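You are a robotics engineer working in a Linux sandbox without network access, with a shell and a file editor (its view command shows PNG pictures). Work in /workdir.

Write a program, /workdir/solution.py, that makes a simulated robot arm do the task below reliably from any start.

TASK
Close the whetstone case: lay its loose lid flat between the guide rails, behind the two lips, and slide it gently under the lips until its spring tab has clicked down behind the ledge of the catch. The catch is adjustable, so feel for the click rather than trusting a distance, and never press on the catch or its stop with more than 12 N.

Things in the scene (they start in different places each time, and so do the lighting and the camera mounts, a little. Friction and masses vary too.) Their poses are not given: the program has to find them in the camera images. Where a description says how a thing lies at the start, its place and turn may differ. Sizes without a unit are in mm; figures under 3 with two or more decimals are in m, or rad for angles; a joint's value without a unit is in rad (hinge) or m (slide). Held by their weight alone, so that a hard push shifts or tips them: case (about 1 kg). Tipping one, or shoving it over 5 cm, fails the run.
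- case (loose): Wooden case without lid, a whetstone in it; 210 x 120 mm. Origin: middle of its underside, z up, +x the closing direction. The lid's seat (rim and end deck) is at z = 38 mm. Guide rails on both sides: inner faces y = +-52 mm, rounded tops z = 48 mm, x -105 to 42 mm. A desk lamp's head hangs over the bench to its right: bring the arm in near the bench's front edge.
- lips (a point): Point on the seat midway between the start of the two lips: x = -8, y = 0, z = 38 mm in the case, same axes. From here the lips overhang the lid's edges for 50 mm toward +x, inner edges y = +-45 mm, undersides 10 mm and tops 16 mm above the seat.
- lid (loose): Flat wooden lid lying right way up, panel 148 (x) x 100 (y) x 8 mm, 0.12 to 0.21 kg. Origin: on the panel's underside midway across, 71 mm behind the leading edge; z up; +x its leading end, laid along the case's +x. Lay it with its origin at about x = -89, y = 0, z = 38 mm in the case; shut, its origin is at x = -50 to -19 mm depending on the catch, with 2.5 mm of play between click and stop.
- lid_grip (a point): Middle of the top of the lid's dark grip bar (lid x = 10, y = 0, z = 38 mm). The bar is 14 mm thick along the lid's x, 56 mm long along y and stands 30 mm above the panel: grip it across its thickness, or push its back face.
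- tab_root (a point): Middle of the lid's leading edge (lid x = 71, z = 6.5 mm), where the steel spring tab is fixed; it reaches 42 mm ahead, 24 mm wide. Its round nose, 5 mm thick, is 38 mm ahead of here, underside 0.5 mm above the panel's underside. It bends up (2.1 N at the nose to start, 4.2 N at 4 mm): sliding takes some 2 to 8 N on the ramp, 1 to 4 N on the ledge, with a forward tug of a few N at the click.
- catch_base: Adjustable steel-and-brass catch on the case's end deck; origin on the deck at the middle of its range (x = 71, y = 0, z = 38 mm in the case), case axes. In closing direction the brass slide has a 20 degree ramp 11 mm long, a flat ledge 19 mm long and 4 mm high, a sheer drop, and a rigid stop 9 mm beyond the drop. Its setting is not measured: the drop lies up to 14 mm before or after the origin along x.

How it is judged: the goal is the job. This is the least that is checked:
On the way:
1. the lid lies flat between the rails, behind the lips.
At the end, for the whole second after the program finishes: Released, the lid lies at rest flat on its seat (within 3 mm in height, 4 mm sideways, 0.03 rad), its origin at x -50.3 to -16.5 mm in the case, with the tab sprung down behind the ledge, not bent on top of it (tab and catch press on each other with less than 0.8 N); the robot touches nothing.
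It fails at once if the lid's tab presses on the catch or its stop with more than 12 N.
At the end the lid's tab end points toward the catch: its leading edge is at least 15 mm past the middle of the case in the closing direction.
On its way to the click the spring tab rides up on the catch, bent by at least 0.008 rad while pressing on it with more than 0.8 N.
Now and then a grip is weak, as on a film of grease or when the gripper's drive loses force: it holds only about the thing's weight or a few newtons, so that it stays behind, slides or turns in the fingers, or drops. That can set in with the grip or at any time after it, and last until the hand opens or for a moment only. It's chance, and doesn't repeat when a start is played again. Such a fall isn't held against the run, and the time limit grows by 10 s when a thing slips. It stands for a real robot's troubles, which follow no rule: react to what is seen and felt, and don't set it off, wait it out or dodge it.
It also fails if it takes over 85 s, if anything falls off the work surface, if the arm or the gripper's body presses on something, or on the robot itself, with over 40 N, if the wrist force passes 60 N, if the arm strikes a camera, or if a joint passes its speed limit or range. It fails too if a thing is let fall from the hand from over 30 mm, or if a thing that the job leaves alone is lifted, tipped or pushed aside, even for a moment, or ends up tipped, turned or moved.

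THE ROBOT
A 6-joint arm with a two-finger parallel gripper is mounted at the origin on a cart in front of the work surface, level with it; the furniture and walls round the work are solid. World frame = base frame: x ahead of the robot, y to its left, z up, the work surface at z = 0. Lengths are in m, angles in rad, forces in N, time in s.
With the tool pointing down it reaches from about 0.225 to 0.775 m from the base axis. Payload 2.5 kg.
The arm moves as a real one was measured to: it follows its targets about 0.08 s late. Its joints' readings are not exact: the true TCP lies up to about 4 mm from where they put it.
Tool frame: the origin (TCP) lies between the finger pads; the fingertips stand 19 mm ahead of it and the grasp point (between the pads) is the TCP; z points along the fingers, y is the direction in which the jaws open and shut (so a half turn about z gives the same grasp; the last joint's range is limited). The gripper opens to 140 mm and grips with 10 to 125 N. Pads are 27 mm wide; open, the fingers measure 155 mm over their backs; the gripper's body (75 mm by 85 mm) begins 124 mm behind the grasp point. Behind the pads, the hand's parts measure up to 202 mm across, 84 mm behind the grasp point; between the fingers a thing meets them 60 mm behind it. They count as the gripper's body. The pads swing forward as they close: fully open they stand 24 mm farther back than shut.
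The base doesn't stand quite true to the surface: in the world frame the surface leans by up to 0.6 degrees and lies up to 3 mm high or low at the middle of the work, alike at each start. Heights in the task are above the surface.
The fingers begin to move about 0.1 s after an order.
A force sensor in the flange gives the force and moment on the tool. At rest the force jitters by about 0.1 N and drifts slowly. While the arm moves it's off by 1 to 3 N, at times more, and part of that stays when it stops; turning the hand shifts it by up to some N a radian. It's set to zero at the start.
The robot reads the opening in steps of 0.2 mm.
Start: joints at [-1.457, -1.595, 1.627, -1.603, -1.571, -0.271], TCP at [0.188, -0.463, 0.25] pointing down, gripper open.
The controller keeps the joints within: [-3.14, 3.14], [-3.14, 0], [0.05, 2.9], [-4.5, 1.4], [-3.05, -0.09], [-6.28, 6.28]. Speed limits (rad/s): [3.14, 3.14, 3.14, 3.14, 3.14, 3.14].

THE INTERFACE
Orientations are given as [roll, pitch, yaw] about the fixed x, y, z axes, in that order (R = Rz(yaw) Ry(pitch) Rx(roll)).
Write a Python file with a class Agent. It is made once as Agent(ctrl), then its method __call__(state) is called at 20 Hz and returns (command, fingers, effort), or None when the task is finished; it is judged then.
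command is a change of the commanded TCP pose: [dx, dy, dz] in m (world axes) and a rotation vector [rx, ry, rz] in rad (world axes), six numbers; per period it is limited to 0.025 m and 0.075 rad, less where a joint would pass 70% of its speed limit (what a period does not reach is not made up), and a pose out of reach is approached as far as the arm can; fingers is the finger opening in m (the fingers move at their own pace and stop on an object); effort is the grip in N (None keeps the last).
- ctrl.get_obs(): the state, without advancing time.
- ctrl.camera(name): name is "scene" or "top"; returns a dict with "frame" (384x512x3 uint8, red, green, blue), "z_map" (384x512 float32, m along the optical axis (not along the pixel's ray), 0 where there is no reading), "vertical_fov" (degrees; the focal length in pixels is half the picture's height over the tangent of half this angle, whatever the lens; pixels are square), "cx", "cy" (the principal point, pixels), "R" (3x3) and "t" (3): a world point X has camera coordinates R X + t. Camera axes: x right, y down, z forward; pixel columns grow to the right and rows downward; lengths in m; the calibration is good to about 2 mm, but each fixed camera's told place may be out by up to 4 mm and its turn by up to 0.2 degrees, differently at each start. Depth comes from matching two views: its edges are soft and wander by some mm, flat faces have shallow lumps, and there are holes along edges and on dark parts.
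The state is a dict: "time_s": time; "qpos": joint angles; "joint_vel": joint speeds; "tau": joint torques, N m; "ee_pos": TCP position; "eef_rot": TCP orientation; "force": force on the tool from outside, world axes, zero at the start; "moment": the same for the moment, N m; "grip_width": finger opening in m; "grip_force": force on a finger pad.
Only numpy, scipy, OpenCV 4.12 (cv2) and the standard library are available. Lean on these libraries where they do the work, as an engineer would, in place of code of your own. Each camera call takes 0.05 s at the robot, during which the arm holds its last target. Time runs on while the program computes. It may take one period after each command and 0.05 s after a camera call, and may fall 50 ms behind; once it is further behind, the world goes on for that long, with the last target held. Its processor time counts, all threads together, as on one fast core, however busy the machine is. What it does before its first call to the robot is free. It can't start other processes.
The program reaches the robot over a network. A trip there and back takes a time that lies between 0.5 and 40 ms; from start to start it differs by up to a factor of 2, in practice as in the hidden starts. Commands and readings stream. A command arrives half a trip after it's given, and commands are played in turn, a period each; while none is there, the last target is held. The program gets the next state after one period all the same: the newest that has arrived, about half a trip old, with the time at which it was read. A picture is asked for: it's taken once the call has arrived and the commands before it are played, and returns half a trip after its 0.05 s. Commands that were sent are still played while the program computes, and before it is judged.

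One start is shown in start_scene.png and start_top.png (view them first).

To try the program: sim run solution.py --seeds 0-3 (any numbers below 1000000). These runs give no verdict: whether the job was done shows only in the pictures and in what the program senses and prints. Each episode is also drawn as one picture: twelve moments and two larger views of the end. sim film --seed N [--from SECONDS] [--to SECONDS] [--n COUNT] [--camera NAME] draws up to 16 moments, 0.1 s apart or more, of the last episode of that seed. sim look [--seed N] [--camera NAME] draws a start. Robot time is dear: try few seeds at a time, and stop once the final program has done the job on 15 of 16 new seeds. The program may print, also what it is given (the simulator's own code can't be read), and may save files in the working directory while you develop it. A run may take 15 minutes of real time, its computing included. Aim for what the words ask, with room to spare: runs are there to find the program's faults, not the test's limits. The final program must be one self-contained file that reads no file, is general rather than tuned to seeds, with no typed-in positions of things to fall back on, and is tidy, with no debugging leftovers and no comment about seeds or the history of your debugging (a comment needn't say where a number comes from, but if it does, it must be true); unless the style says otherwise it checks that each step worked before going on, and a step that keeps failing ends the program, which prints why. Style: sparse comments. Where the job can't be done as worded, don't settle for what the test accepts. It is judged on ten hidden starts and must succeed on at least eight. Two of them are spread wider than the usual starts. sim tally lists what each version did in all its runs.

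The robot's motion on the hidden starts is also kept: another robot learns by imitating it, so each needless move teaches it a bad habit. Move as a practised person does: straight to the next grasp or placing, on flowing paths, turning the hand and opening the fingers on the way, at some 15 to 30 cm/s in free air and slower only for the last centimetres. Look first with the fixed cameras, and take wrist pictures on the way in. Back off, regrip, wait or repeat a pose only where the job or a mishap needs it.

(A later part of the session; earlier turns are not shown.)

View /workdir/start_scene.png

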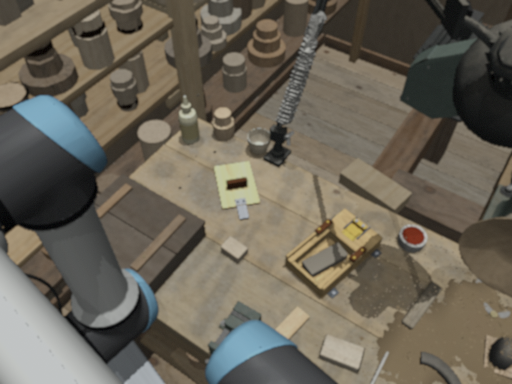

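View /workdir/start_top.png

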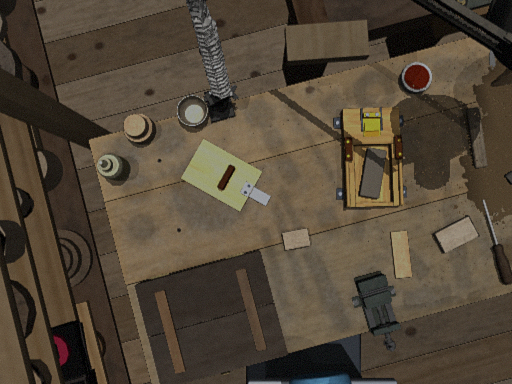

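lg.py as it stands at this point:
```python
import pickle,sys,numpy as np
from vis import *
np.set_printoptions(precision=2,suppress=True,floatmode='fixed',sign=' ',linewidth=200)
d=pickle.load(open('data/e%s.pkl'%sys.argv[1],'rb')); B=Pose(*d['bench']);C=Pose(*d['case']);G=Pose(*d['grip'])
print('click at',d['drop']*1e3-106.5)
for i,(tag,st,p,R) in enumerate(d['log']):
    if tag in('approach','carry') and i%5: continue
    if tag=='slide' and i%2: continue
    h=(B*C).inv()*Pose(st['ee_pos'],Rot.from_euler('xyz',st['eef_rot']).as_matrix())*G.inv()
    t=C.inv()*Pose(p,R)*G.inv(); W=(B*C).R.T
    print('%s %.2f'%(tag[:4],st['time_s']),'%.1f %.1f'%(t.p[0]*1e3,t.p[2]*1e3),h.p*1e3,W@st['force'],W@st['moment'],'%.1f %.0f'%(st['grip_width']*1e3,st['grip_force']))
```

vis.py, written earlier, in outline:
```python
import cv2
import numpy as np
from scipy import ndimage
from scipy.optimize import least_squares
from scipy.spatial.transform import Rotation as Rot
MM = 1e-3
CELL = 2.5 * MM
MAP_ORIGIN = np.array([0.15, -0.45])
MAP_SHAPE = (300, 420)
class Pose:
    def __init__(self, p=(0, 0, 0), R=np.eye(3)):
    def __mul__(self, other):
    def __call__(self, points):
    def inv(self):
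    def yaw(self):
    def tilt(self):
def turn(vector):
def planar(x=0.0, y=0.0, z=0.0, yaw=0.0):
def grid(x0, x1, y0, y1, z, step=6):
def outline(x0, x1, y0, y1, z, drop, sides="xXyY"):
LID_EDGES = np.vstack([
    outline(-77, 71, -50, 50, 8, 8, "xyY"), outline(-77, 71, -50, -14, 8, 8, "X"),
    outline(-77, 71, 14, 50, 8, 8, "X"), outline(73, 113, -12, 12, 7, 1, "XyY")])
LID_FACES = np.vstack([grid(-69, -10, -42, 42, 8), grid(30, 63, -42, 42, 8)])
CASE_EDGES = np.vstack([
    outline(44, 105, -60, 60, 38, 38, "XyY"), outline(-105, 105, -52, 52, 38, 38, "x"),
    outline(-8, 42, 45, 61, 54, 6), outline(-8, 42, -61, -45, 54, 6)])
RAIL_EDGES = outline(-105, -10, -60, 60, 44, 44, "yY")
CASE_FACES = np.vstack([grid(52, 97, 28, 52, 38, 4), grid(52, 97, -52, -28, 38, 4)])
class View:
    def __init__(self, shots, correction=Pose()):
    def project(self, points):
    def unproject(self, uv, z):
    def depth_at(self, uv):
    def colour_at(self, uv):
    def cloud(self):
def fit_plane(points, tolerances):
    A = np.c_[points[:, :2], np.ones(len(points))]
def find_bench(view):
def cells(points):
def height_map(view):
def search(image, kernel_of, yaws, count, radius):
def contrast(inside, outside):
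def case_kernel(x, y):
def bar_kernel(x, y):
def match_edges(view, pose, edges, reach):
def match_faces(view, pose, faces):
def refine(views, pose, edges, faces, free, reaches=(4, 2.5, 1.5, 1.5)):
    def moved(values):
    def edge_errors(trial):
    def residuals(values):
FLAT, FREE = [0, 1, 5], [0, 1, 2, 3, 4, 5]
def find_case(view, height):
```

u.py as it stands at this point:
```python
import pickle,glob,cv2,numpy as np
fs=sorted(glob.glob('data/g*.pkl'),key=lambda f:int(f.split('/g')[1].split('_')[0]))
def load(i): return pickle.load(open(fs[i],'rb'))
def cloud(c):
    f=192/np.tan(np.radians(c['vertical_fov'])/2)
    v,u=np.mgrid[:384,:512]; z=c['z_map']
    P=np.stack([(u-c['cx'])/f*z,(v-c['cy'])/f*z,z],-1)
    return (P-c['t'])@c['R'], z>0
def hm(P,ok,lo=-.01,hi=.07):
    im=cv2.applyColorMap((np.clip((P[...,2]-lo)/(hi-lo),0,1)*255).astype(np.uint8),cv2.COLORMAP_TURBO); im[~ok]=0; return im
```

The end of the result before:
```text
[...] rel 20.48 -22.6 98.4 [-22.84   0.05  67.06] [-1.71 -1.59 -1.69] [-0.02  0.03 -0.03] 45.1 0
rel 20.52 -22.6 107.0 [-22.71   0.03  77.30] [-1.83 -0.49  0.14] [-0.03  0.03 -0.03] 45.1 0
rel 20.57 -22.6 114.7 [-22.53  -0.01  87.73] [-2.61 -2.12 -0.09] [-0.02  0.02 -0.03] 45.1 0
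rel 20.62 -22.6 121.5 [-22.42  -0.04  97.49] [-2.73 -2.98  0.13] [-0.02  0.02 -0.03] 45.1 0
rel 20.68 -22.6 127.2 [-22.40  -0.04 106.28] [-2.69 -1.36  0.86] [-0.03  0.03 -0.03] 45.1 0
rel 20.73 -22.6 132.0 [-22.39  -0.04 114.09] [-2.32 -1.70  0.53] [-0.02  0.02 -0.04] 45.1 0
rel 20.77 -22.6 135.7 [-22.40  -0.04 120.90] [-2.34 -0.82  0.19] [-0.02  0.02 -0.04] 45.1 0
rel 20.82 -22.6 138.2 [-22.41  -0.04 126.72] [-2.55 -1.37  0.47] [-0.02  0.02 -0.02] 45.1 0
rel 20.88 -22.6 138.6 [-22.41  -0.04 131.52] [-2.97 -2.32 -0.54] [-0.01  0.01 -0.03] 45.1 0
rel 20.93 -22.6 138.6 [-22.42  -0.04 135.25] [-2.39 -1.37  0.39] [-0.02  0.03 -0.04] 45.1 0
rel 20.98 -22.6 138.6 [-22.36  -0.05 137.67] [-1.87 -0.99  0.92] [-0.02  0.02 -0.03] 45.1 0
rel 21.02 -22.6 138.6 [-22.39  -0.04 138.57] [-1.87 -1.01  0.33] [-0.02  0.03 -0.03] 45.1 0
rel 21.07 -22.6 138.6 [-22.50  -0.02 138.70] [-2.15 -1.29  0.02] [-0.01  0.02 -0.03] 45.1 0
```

```bash
cd /workdir; python3 lg.py 1 | grep -v -e ^appr -e ^rel | awk '!/^down/ || NR%4==0'
```

View /workdir/pics/film_14_4.png

```bash
cd /workdir; cat > pv.py <<'E'
import pickle,sys
from vis import *
rows=[]
for n in sys.argv[1:]:
  d=pickle.load(open('data/e%s.pkl'%n,'rb')); B=Pose(*d['bench']);C=Pose(*d['case'])
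  for cam in('top','scene'):
    r=[]
    for k in('hover','laid','end'):
        v=View(d['pics'][k][cam]); u=v.project(C((-.04,0,.05)))[0].astype(int)
        r.append(cv2.resize(cv2.getRectSubPix(v.colour,(170,140),(float(u[0]),float(u[1])))[...,::-1],None,fx=3,fy=3,interpolation=cv2.INTER_CUBIC))
    rows.append(np.hstack(r))
cv2.imwrite('m.png',np.vstack(rows).clip(0,255).astype(np.uint8))
E
python3 pv.py 0 1
```

View /workdir/m.png

```text
click at -27.25
clos 5.14 -14.6 0.0 [-14.86 209.08  -0.04] [ 2.10 -0.71 -0.59] [-0.04 -0.06  0.01] 45.1 0
clos 5.19 -14.6 0.0 [-14.75 209.11  -0.14] [ 2.20 -0.89 -0.18] [-0.05 -0.06  0.02] 45.1 0
clos 5.24 -14.6 0.0 [-14.66 209.13  -0.08] [ 2.26 -0.92 -0.36] [-0.04 -0.06  0.01] 45.1 0
clos 5.29 -14.6 0.0 [-14.63 209.15  -0.05] [ 2.22 -1.00  0.31] [-0.05 -0.07  0.01] 42.8 0
clos 5.34 -14.6 0.0 [-14.62 209.15  -0.03] [ 2.14 -1.28 -0.04] [-0.05 -0.06  0.02] 31.1 0
clos 5.39 -14.6 0.0 [-14.62 209.15  -0.01] [ 1.78 -0.98  0.18] [-0.05 -0.06  0.01] 18.4 0
clos 5.44 -14.6 0.0 [-14.36 209.24   0.33] [ 3.66  0.07  0.83] [ 0.10 -0.36  0.01] 11.3 60
clos 5.49 -14.6 0.0 [-14.40 209.23   0.27] [ 2.58 -0.55  3.16] [-0.00 -0.02 -0.00] 11.3 61
clos 5.54 -14.6 0.0 [-14.40 209.23   0.27] [ 2.53 -0.68  2.84] [-0.00 -0.05  0.00] 11.3 61
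clos 5.59 -14.6 0.0 [-14.40 209.22   0.27] [ 2.70 -0.56  2.95] [-0.01 -0.03 -0.01] 11.3 61
clos 5.64 -14.6 0.0 [-14.40 209.23   0.27] [ 2.63 -0.42  2.99] [-0.01 -0.04  0.00] 11.3 61
clos 5.69 -14.6 0.0 [-14.40 209.23   0.27] [ 2.54 -0.67  2.63] [-0.01 -0.03  0.01] 11.3 61
clos 5.74 -14.6 0.0 [-14.40 209.23   0.27] [ 2.55 -0.71  2.89] [-0.00 -0.04  0.00] 11.3 61
clos 5.79 -14.6 0.0 [-14.39 209.23   0.28] [ 2.34 -0.66  2.98] [-0.00 -0.04 -0.00] 11.3 61
carr 5.84 -14.6 0.7 [-14.39 209.23   0.28] [ 2.68 -0.46  2.89] [-0.01 -0.04  0.01] 11.3 61
carr 6.09 -15.3 28.6 [-15.12 208.81   6.67] [ 2.62 -0.95 -3.47] [-0.04 -0.07  0.01] 11.3 60
carr 6.34 -22.0 81.2 [-17.25 199.37  49.75] [ 1.62 -0.26 -3.32] [ 0.11 -0.09  0.00] 11.3 60
carr 6.59 -31.5 102.6 [-25.51 171.56  91.59] [ 2.14 -1.63 -1.97] [-0.11 -0.07  0.02] 11.3 60
carr 6.84 -41.8 112.4 [-35.44 149.25 106.99] [ 5.09 -1.32 -2.22] [-0.09 -0.13  0.03] 11.3 60
carr 7.09 -52.8 116.7 [-46.05 128.13 114.35] [ 5.39 -1.76 -2.48] [-0.07 -0.16  0.06] 11.3 60
carr 7.34 -64.0 116.9 [-57.22 106.11 117.01] [ 7.39  0.09 -1.66] [-0.02 -0.19  0.06] 11.3 60
carr 7.59 -75.0 113.0 [-68.45  82.27 115.73] [ 6.62  0.39 -1.05] [ 0.01 -0.21  0.08] 11.3 60
carr 7.84 -85.1 102.9 [-79.23  55.84 109.71] [ 8.34  2.03 -1.76] [ 0.05 -0.24  0.10] 11.3 60
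carr 8.09 -92.0 82.0 [-88.18  29.05  96.51] [ 7.47  1.92 -2.61] [ 0.07 -0.23  0.09] 11.3 60
carr 8.34 -93.4 60.2 [-93.11  10.95  71.07] [ 8.68  3.47  4.99] [ 0.51 -0.07 -0.03] 11.3 60
hove 8.44 -93.4 60.0 [-92.17   9.58  64.23] [ 12.06   4.37  21.04] [ 1.40  0.01 -0.19] 11.5 71
hove 8.49 -93.4 60.0 [-91.88   9.37  62.42] [ 10.25   2.90  19.48] [ 0.82  0.48  0.01] 11.5 75
hove 8.54 -93.4 60.0 [-92.08   9.26  61.59] [ 11.20   2.77  22.24] [ 1.03  0.56 -0.01] 11.5 78
hove 8.59 -93.4 60.0 [-92.06   9.28  61.48] [ 10.82   2.58  22.54] [ 1.08  0.80  0.01] 11.5 78
hove 8.64 -93.4 60.0 [-92.05   9.29  61.48] [ 10.81   2.33  22.63] [ 1.06  0.88  0.02] 11.5 78
hove 8.69 -93.4 60.0 [-92.05   9.30  61.50] [ 10.88   2.63  22.52] [ 1.05  0.87  0.02] 11.5 78
hove 9.06 -93.4 60.0 [-92.04   9.31  61.52] [ 10.57   2.66  22.48] [ 1.07  0.86  0.01] 11.5 78
hove 9.11 -93.4 60.0 [-92.05   9.31  61.51] [ 10.74   2.61  22.48] [ 1.06  0.86  0.02] 11.5 78
hove 9.16 -93.1 59.7 [-92.04   9.31  61.51] [ 10.45   2.59  22.43] [ 1.06  0.86  0.03] 11.5 78
hove 9.21 -92.2 58.9 [-92.04   9.31  61.51] [ 10.59   2.60  22.81] [ 1.07  0.87  0.01] 11.5 78
hove 9.26 -90.7 57.5 [-92.00   9.22  61.45] [  9.57   3.72  23.09] [ 1.46  1.23 -0.01] 11.5 78
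hove 9.31 -89.5 56.5 [-91.90   8.76  61.03] [  5.97   7.98  22.38] [ 2.80  2.25 -0.15] 11.5 78
hove 9.36 -89.0 56.0 [-91.28   7.13  60.13] [  5.63   6.67  24.67] [ 2.48  2.69 -0.02] 11.5 81
hove 9.41 -89.0 56.0 [-90.12   4.51  58.99] [  5.53   6.85  26.16] [ 2.52  2.86 -0.00] 11.5 84
hove 9.46 -89.0 56.0 [-89.03   2.13  58.04] [  6.21   3.44  22.42] [ 1.75  2.40  0.15] 11.5 82
hove 9.51 -89.0 56.0 [-88.66   0.87  57.31] [  6.22   4.96  22.01] [ 2.12  2.34  0.00] 11.5 84
down 9.61 -89.0 55.0 [-88.45   0.48  57.09] [  6.13   4.98  21.98] [ 2.13  2.39  0.02] 11.5 84
rest 9.81 -89.0 53.5 [-88.26   0.51  55.83] [  6.94   4.83  25.75] [ 2.38  2.61  0.01] 11.5 89
rest 9.86 -89.0 53.5 [-88.21   0.52  55.40] [  6.52   5.06  27.39] [ 2.49  2.74 -0.00] 11.5 91
rest 9.91 -89.0 53.5 [-88.18   0.52  55.04] [  6.76   5.14  26.22] [ 2.43  2.49 -0.03] 11.5 91
rest 9.96 -89.0 53.5 [-88.16   0.52  54.94] [  6.78   5.23  26.74] [ 2.47  2.57 -0.02] 11.5 91
rest 10.01 -89.0 53.5 [-88.15   0.54  54.92] [  6.86   5.36  26.96] [ 2.47  2.60 -0.03] 11.5 92
rest 10.06 -89.0 53.5 [-88.15   0.53  54.92] [  6.76   5.56  26.75] [ 2.48  2.62 -0.02] 11.5 92
rest 10.11 -89.0 53.6 [-88.15   0.53  54.93] [  6.96   5.46  26.59] [ 2.47  2.62 -0.02] 11.5 92
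rest 10.16 -89.0 53.7 [-88.15   0.54  54.93] [  6.85   5.57  26.63] [ 2.48  2.62 -0.02] 11.5 92
rest 10.21 -89.0 53.8 [-88.16   0.54  54.95] [  7.04   5.41  26.47] [ 2.47  2.56 -0.03] 11.5 91
rest 10.26 -89.0 53.9 [-88.15   0.53  55.01] [  6.54   5.30  26.22] [ 2.44  2.56 -0.02] 11.5 91
rest 10.31 -89.0 54.0 [-88.17   0.53  55.10] [  6.80   5.29  25.97] [ 2.41  2.55 -0.03] 11.5 91
rest 10.36 -89.0 54.1 [-88.18   0.52  55.18] [  6.82   5.22  25.39] [ 2.40  2.51 -0.03] 11.5 91
rest 10.41 -89.0 54.2 [-88.19   0.52  55.26] [  6.18   5.32  25.20] [ 2.38  2.50 -0.02] 11.5 90
rest 10.46 -89.0 54.3 [-88.20   0.51  55.35] [  6.39   5.29  25.11] [ 2.36  2.47 -0.02] 11.5 90
rest 10.51 -89.0 54.4 [-88.21   0.51  55.44] [  6.32   5.25  24.97] [ 2.33  2.42 -0.03] 11.5 90
open 10.56 -89.0 54.4 [-88.21   0.51  55.52] [  6.87   5.11  24.43] [ 2.30  2.41 -0.02] 11.5 89
open 10.61 -89.0 54.4 [-88.22   0.49  55.61] [  6.63   5.50  24.64] [ 2.28  2.38 -0.02] 11.5 89
open 10.66 -89.0 54.4 [-88.23   0.50  55.67] [  6.62   5.26  24.23] [ 2.27  2.36 -0.01] 11.5 89
open 10.71 -89.0 54.4 [-88.26   0.46  55.66] [  8.09   2.52  12.26] [ 0.50  0.79  0.15] 14.0 45
open 10.76 -89.0 54.4 [-88.71   0.04  54.95] [ 7.48  2.94 -0.30] [ 0.06 -0.19  0.10] 24.6 0
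open 10.81 -89.0 54.4 [-88.94   0.02  54.57] [ 8.65  3.53  0.05] [ 0.19 -0.54  0.10] 26.0 0
open 10.86 -89.0 54.4 [-88.91  -0.00  54.50] [ 8.25  3.13  0.58] [ 0.09 -0.38  0.09] 26.0 0
open 10.91 -89.0 54.4 [-88.90  -0.01  54.48] [ 8.10  3.25  0.70] [ 0.08 -0.38  0.10] 26.0 0
open 10.96 -89.0 54.4 [-88.90  -0.01  54.47] [ 8.03  3.31  0.77] [ 0.09 -0.38  0.09] 26.0 0
open 11.01 -89.0 54.4 [-88.89  -0.00  54.47] [ 7.91  3.42  0.71] [ 0.09 -0.37  0.09] 26.0 0
slid 11.43 -87.6 54.4 [-88.90  -0.01  54.47] [ 8.09  3.23  0.81] [ 0.09 -0.37  0.09] 26.0 0
slid 11.53 -86.2 54.4 [-88.27   0.06  54.43] [ 7.72  3.42 -0.37] [ 0.14 -0.26  0.09] 26.0 0
slid 11.62 -84.8 54.4 [-86.94   0.01  54.41] [ 7.79  3.17 -0.24] [ 0.09 -0.23  0.09] 26.0 0
slid 11.72 -83.4 54.4 [-85.54  -0.00  54.40] [ 8.41  3.39 -0.11] [ 0.08 -0.24  0.10] 26.0 0
slid 11.82 -82.0 54.4 [-84.15   0.00  54.40] [ 8.04  3.30  0.16] [ 0.07 -0.23  0.09] 26.0 0
slid 11.93 -80.6 54.4 [-82.74  -0.00  54.40] [ 7.79  3.01  0.67] [ 0.07 -0.23  0.10] 26.0 0
slid 12.03 -79.2 54.4 [-81.35   0.00  54.40] [ 8.02  3.06 -0.09] [ 0.09 -0.23  0.10] 26.0 0
slid 12.12 -77.8 54.4 [-79.99   0.01  54.37] [ 7.76  3.58 -0.37] [ 0.10 -0.16  0.10] 26.0 0
slid 12.22 -76.4 54.4 [-78.60   0.00  54.37] [ 7.69  3.52 -0.59] [ 0.10 -0.14  0.11] 26.0 0
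slid 12.32 -75.0 54.4 [-77.20   0.00  54.37] [ 7.49  3.61  0.51] [ 0.12  0.03  0.10] 26.0 0
slid 12.43 -73.6 54.4 [-76.18   0.03  54.23] [ 4.80  3.65  0.44] [ 0.08  0.81  0.12] 26.0 2
slid 12.53 -72.2 54.4 [-74.81   0.04  54.19] [ 5.05  3.23 -0.06] [ 0.09  0.84  0.13] 26.0 2
slid 12.62 -70.8 54.4 [-73.40   0.03  54.19] [ 4.51  3.65  0.39] [ 0.08  0.83  0.12] 26.0 2
slid 12.72 -69.4 54.4 [-72.00   0.03  54.19] [ 4.70  3.54  0.37] [ 0.07  0.84  0.12] 26.0 2
slid 12.82 -68.0 54.4 [-70.61   0.03  54.18] [ 4.72  3.09  0.13] [ 0.07  0.84  0.12] 26.0 2
slid 12.93 -66.6 54.4 [-69.20   0.04  54.19] [ 4.10  3.18  0.31] [ 0.08  0.85  0.11] 26.0 2
slid 13.03 -65.2 54.4 [-67.80   0.03  54.18] [ 4.41  3.13  0.41] [ 0.07  0.85  0.12] 26.0 2
slid 13.12 -63.8 54.4 [-66.41   0.04  54.19] [ 4.71  3.24 -0.02] [ 0.08  0.85  0.12] 26.0 2
slid 13.22 -62.4 54.4 [-65.01   0.04  54.18] [ 4.58  3.15  0.20] [ 0.07  0.84  0.11] 26.0 2
slid 13.32 -61.0 54.4 [-63.61   0.03  54.19] [ 4.50  3.73  1.00] [ 0.08  0.84  0.11] 26.0 2
slid 13.43 -59.6 54.4 [-62.20   0.03  54.19] [ 4.95  3.97  0.31] [ 0.08  0.84  0.12] 26.0 2
slid 13.53 -58.2 54.4 [-60.80   0.03  54.18] [ 4.47  3.25  0.36] [ 0.08  0.85  0.12] 26.0 2
slid 13.62 -56.8 54.4 [-59.40   0.03  54.20] [ 4.67  3.85  0.04] [ 0.09  0.85  0.12] 26.0 2
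slid 13.72 -55.4 54.4 [-58.00   0.03  54.19] [ 4.68  3.59  0.35] [ 0.09  0.85  0.12] 26.0 2
slid 13.82 -54.0 54.4 [-56.61   0.04  54.18] [ 4.96  3.11  0.04] [ 0.08  0.84  0.13] 26.0 2
slid 13.93 -52.6 54.4 [-55.21   0.04  54.19] [ 5.06  3.41  0.21] [ 0.09  0.84  0.13] 26.0 2
slid 14.03 -51.2 54.4 [-53.80   0.04  54.19] [ 4.55  3.25  0.55] [ 0.08  0.84  0.13] 26.0 2
slid 14.12 -49.8 54.4 [-52.40   0.04  54.19] [ 4.69  3.53  0.19] [ 0.08  0.84  0.12] 26.0 2
slid 14.22 -48.4 54.4 [-51.00   0.04  54.19] [ 4.98  3.41  0.12] [ 0.09  0.84  0.13] 26.0 2
slid 14.32 -47.0 54.4 [-49.60   0.04  54.20] [ 4.44  3.21 -0.13] [ 0.09  0.86  0.12] 26.0 2
slid 14.43 -45.6 54.4 [-48.21   0.03  54.19] [ 4.81  3.07  0.51] [ 0.09  0.86  0.13] 26.0 2
slid 14.53 -44.2 54.4 [-46.80   0.04  54.20] [ 4.85  3.44  0.59] [ 0.09  0.86  0.13] 26.0 2
slid 14.62 -42.8 54.4 [-45.41   0.04  54.18] [ 4.72  3.47  0.86] [ 0.09  0.85  0.12] 26.0 2
slid 14.72 -41.4 54.4 [-44.00   0.04  54.20] [ 4.65  3.35  0.16] [ 0.08  0.85  0.12] 26.0 2
slid 14.82 -40.0 54.4 [-42.60   0.04  54.20] [ 4.90  2.74  0.46] [ 0.07  0.85  0.12] 26.0 2
slid 14.93 -38.6 54.4 [-41.21   0.04  54.19] [ 4.92  2.99  0.26] [ 0.08  0.85  0.12] 26.0 2
slid 15.03 -37.2 54.4 [-39.80   0.04  54.20] [ 4.85  2.28  0.11] [ 0.06  0.85  0.11] 26.0 2
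slid 15.12 -35.8 54.4 [-38.39   0.03  54.20] [ 4.89  2.66  0.06] [ 0.05  0.84  0.12] 26.0 2
slid 15.22 -34.4 54.4 [-37.00   0.04  54.20] [ 4.65  2.96  0.07] [ 0.09  0.85  0.12] 26.0 2
slid 15.32 -33.0 54.4 [-35.60   0.03  54.19] [ 4.78  2.87 -0.19] [ 0.07  0.86  0.12] 26.0 2
slid 15.43 -31.6 54.4 [-34.19   0.04  54.20] [ 4.44  3.38  0.79] [ 0.07  0.86  0.11] 26.0 2
slid 15.53 -30.2 54.4 [-32.80   0.03  54.20] [ 4.60  2.81  0.44] [ 0.08  0.86  0.12] 26.0 2
slid 15.62 -28.8 54.4 [-31.40   0.04  54.19] [ 4.26  3.28  0.36] [ 0.07  0.85  0.12] 26.0 2
slid 15.72 -27.9 54.4 [-30.00   0.04  54.20] [ 4.55  2.86  0.77] [ 0.08  0.85  0.12] 26.0 2
slid 15.82 -27.5 54.4 [-28.69   0.04  54.20] [ 4.63  3.10  0.45] [ 0.08  0.73  0.11] 26.0 1
slid 15.93 -27.1 54.4 [-28.18   0.04  54.17] [ 4.51  2.77  0.76] [ 0.07  0.87  0.11] 26.0 2
slid 16.02 -26.7 54.4 [-27.76   0.04  54.20] [ 4.13  2.91  0.44] [ 0.07  0.86  0.12] 26.0 2
slid 16.12 -26.3 54.4 [-27.36   0.03  54.19] [ 4.29  3.26  0.06] [ 0.08  0.86  0.11] 26.0 2
slid 16.23 -25.9 54.4 [-26.96   0.03  54.20] [ 3.84  3.45  0.44] [ 0.09  0.88  0.10] 26.0 2
slid 16.32 -25.5 54.4 [-26.56   0.04  54.20] [ 3.78  2.87  0.09] [ 0.07  0.88  0.11] 26.0 2
slid 16.43 -25.1 54.4 [-26.16   0.04  54.20] [ 3.67  2.75  0.44] [ 0.08  0.89  0.09] 26.0 2
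slid 16.52 -24.7 54.4 [-25.77   0.04  54.19] [ 3.99  2.87  0.59] [ 0.08  0.87  0.12] 26.0 2
slid 16.62 -24.3 54.4 [-25.36   0.04  54.19] [ 4.63  2.91  0.37] [ 0.08  0.87  0.12] 26.0 2
slid 16.73 -23.9 54.4 [-24.96   0.03  54.20] [ 4.43  2.97  0.11] [ 0.09  0.86  0.12] 26.0 2
slid 16.82 -23.5 54.4 [-24.56   0.03  54.20] [ 4.22  3.05  0.45] [ 0.07  0.87  0.11] 26.0 2
slid 16.93 -23.1 54.4 [-24.16   0.03  54.20] [ 4.23  3.06  0.40] [ 0.08  0.87  0.10] 26.0 2
slid 17.02 -22.7 54.4 [-23.77   0.04  54.20] [ 4.01  3.09  0.41] [ 0.07  0.86  0.11] 26.0 2
slid 17.12 -22.3 54.4 [-23.36   0.03  54.20] [ 3.98  3.26  0.30] [ 0.08  0.87  0.11] 26.0 2
slid 17.23 -21.9 54.4 [-22.97   0.03  54.20] [ 4.08  2.85  0.27] [ 0.07  0.87  0.11] 26.0 2
slid 17.32 -21.5 54.4 [-22.56   0.04  54.20] [ 4.51  3.11  0.71] [ 0.08  0.87  0.11] 26.0 2
slid 17.43 -21.1 54.4 [-22.17   0.03  54.20] [ 4.21  3.12  0.24] [ 0.08  0.87  0.11] 26.0 2
slid 17.52 -20.7 54.4 [-21.76   0.04  54.20] [ 4.51  3.51  0.19] [ 0.10  0.86  0.12] 26.0 2
slid 17.62 -20.3 54.4 [-21.36   0.03  54.20] [ 4.59  3.23  0.31] [ 0.09  0.85  0.12] 26.0 2
slid 17.73 -19.9 54.4 [-20.97   0.04  54.19] [ 4.69  3.52  0.24] [ 0.09  0.85  0.12] 26.0 2
slid 17.82 -19.5 54.4 [-20.57   0.03  54.19] [ 4.88  3.41  0.66] [ 0.09  0.85  0.12] 26.0 2
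slid 17.93 -19.1 54.4 [-20.16   0.04  54.20] [ 4.74  3.49  0.61] [ 0.09  0.86  0.11] 26.0 2
slid 18.02 -18.7 54.4 [-19.76   0.03  54.20] [ 4.70  3.09  0.52] [ 0.09  0.85  0.11] 26.0 2
slid 18.12 -18.3 54.4 [-19.36   0.04  54.20] [ 5.22  3.30  0.52] [ 0.07  0.85  0.13] 26.0 2
slid 18.23 -17.9 54.4 [-18.96   0.04  54.20] [ 4.99  2.87  0.46] [ 0.08  0.85  0.11] 26.0 2
slid 18.32 -17.5 54.4 [-18.56   0.04  54.20] [ 4.82  2.89  0.33] [ 0.07  0.86  0.12] 26.0 2
slid 18.43 -17.1 54.4 [-18.17   0.03  54.19] [ 5.05  2.92  0.29] [ 0.07  0.85  0.13] 26.0 2
slid 18.52 -16.7 54.4 [-17.77   0.04  54.20] [ 4.70  2.39  0.12] [ 0.06  0.86  0.11] 26.0 2
slid 18.62 -16.3 54.4 [-17.36   0.04  54.20] [ 4.79  2.73  0.09] [ 0.06  0.86  0.13] 26.0 2
slid 18.73 -15.9 54.4 [-16.97   0.04  54.20] [ 4.73  2.78  0.22] [ 0.08  0.87  0.12] 26.0 2
slid 18.82 -15.5 54.4 [-16.56   0.04  54.20] [ 4.58  2.92 -0.05] [ 0.09  0.86  0.12] 26.0 2
slid 18.93 -15.1 54.4 [-16.16   0.04  54.19] [ 4.39  3.06  0.71] [ 0.06  0.87  0.12] 26.0 2
slid 19.02 -14.7 54.4 [-15.76   0.03  54.20] [ 4.50  3.17  0.51] [ 0.08  0.86  0.11] 26.0 2
stop 19.07 -14.7 54.4 [-15.56   0.03  54.19] [ 4.39  3.08  0.53] [ 0.06  0.87  0.12] 26.0 2
stop 19.12 -14.7 54.4 [-15.36   0.04  54.20] [ 4.43  2.81  0.20] [ 0.09  0.86  0.12] 26.0 2
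stop 19.18 -14.7 54.4 [-15.20   0.03  54.20] [ 4.75  3.12  0.11] [ 0.08  0.82  0.12] 26.0 2
stop 19.23 -14.7 54.4 [-15.16   0.03  54.19] [ 4.66  3.05  0.27] [ 0.08  0.86  0.12] 26.0 2
stop 19.27 -14.7 54.4 [-15.15   0.03  54.19] [ 4.57  3.07  0.23] [ 0.09  0.86  0.11] 26.0 2
stop 19.32 -14.7 54.4 [-15.15   0.04  54.19] [ 4.36  2.83  0.45] [ 0.08  0.86  0.11] 26.0 2
stop 19.38 -15.4 54.4 [-15.15   0.04  54.19] [ 4.77  3.04  0.25] [ 0.09  0.86  0.12] 26.0 2
stop 19.43 -16.7 54.4 [-15.15   0.04  54.20] [ 4.46  3.06  0.27] [ 0.07  0.87  0.11] 26.0 2
```

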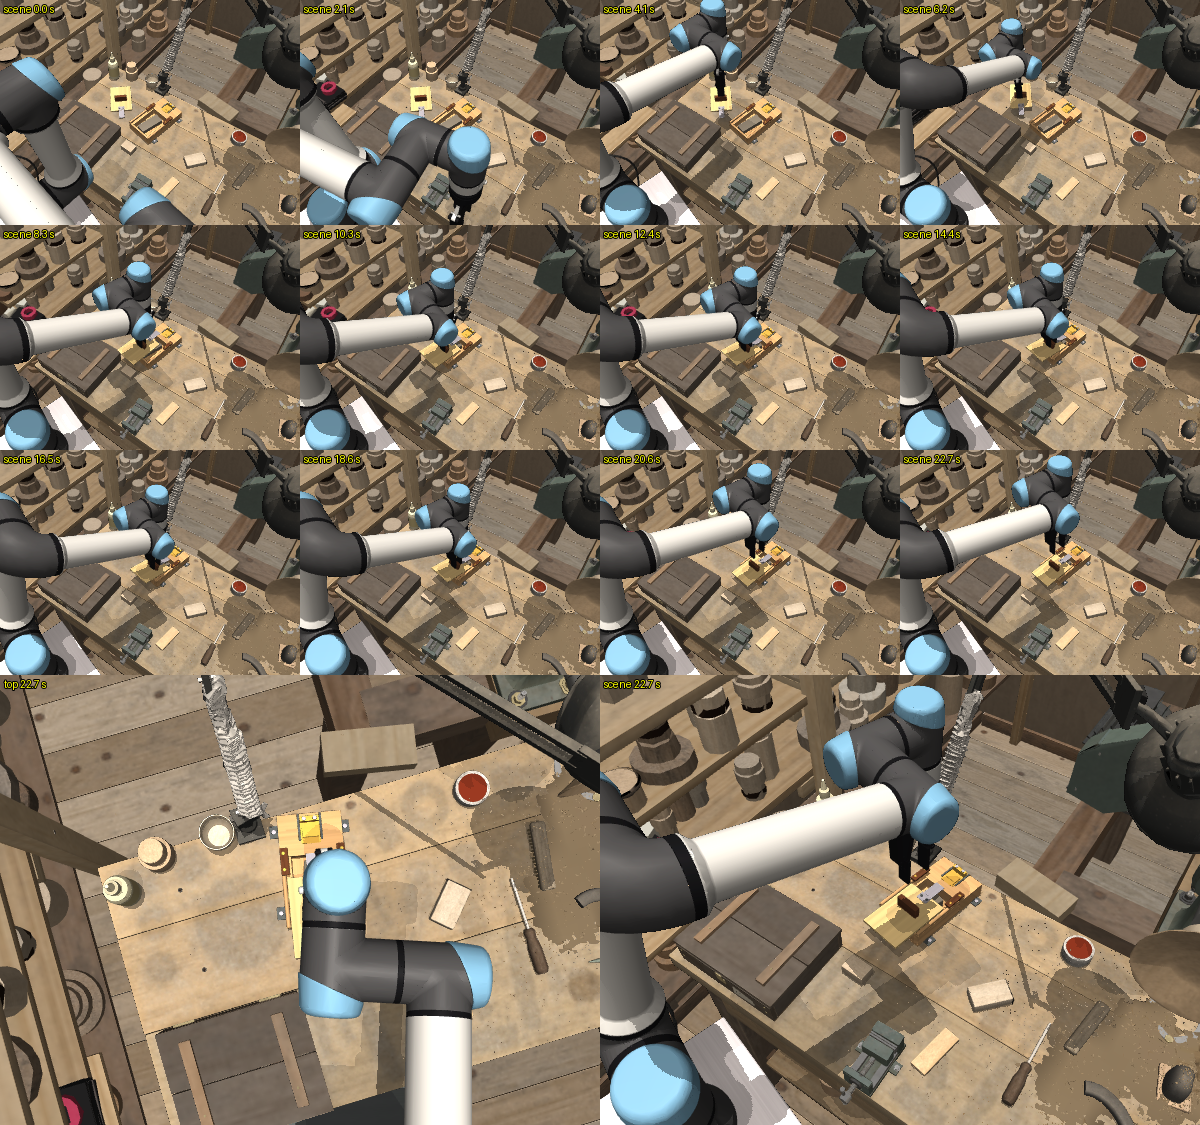

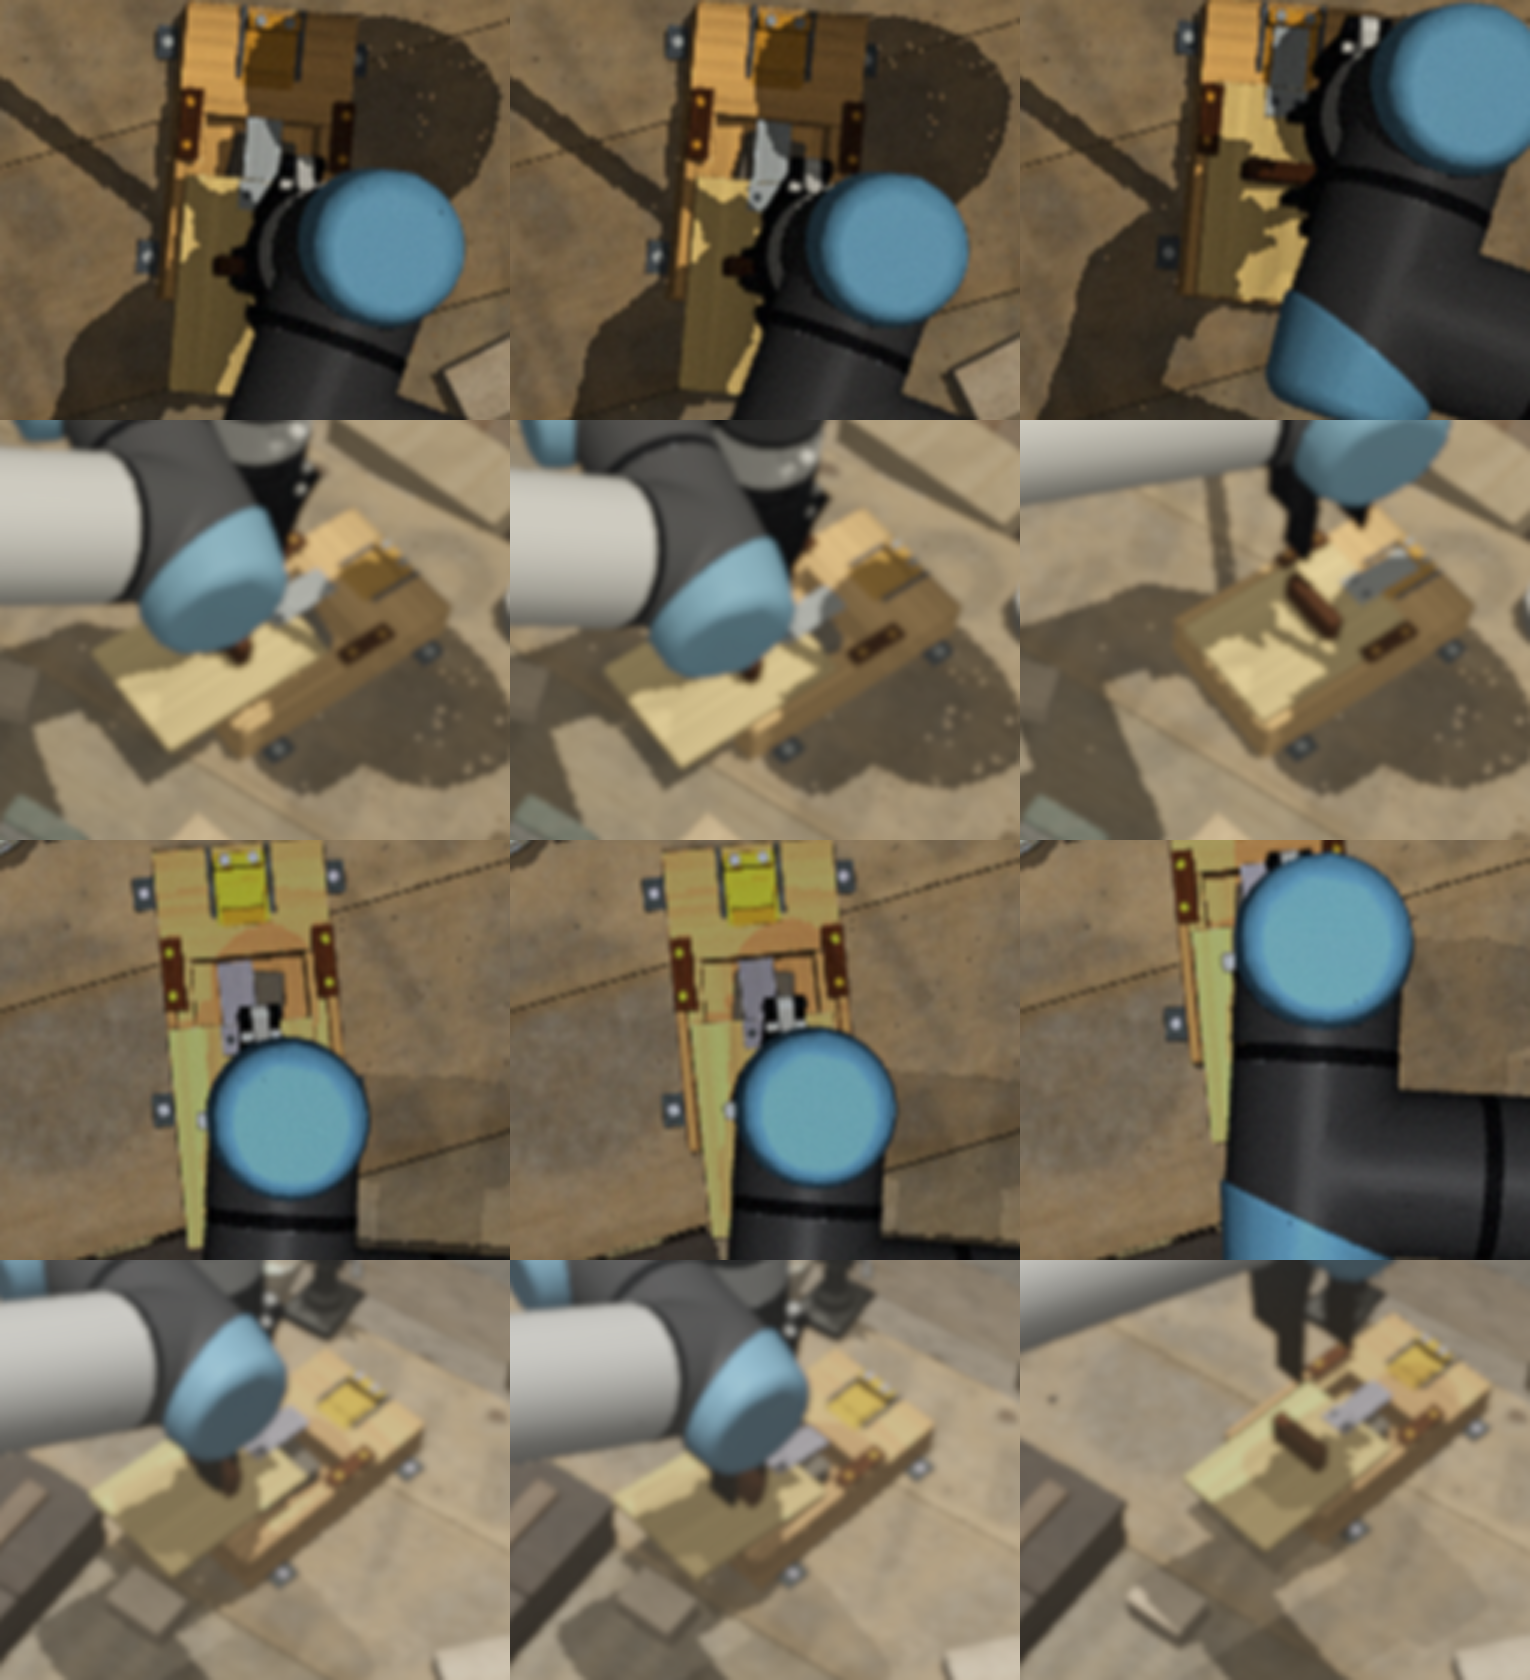

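```bash
cd /workdir; cat > v2.py <<'E'
from u import *
from vis import *
def rect(v,pose,z,xr,yr,s=.25):
    x,y=np.meshgrid(np.arange(*xr,s),np.arange(yr[1],yr[0],-s))
    return v.colour_at(v.project(pose(np.stack([x,y,0*x+z],-1)*MM))[0])
A=[];B=[];ims=[]
for i in range(12):
    d=load(i)
    b=find_bench(View(d['top'])); bs=find_bench(View(d['scene']))
    top=View(d['top'],b.inv()); sc=View(d['scene'],bs.inv())
    H=height_map(top); case,a,n=find_case(top,H)
    cs,a3,n3=refine([sc],case,CASE_EDGES,CASE_FACES,FLAT,(6,4,2.5,1.5))
    A.append(rect(sc,cs,54,(-125,125),(-80,80)));B.append(rect(sc,cs,38,(-125,125),(-80,80)))
    if i==4:
        print(np.median(H[cells(np.array([[.40,.16],[.39,.15],[.38,.16]]))]))
        im=rect(top,case,70,(-250,0),(-40,120)); 
        x,y=np.meshgrid(np.arange(-250,0,.25),np.arange(120,-40,-.25)); h=H[cells(case(np.dstack([x,y,0*x])*MM))]
        im2=cv2.applyColorMap((h/.1*255).clip(0,255).astype(np.uint8),cv2.COLORMAP_TURBO)[...,::-1].astype(np.float32)
        for m in(im,im2): cv2.rectangle(m,((250-166)*4,70*4),((250-18)*4,170*4),(255,0,0))
        ims=[im*1.5,im2]
def g(im):
    im=im.copy()
    for x0,x1,y0,y1 in((-8,42,45,61),(-8,42,-61,-45),(-105,105,-60,60)): cv2.rectangle(im,((x0+125)*4,(80-y1)*4),((x1+125)*4,(80-y0)*4),(0,255,255))
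    return im
cv2.imwrite('m.png',np.vstack([np.hstack([g(np.mean(A,0)),g(np.mean(B,0))]),np.hstack(ims)])[...,::-1].clip(0,255).astype(np.uint8))
E
python3 v2.py
```

View /workdir/m.png

```text
0.0734215
```

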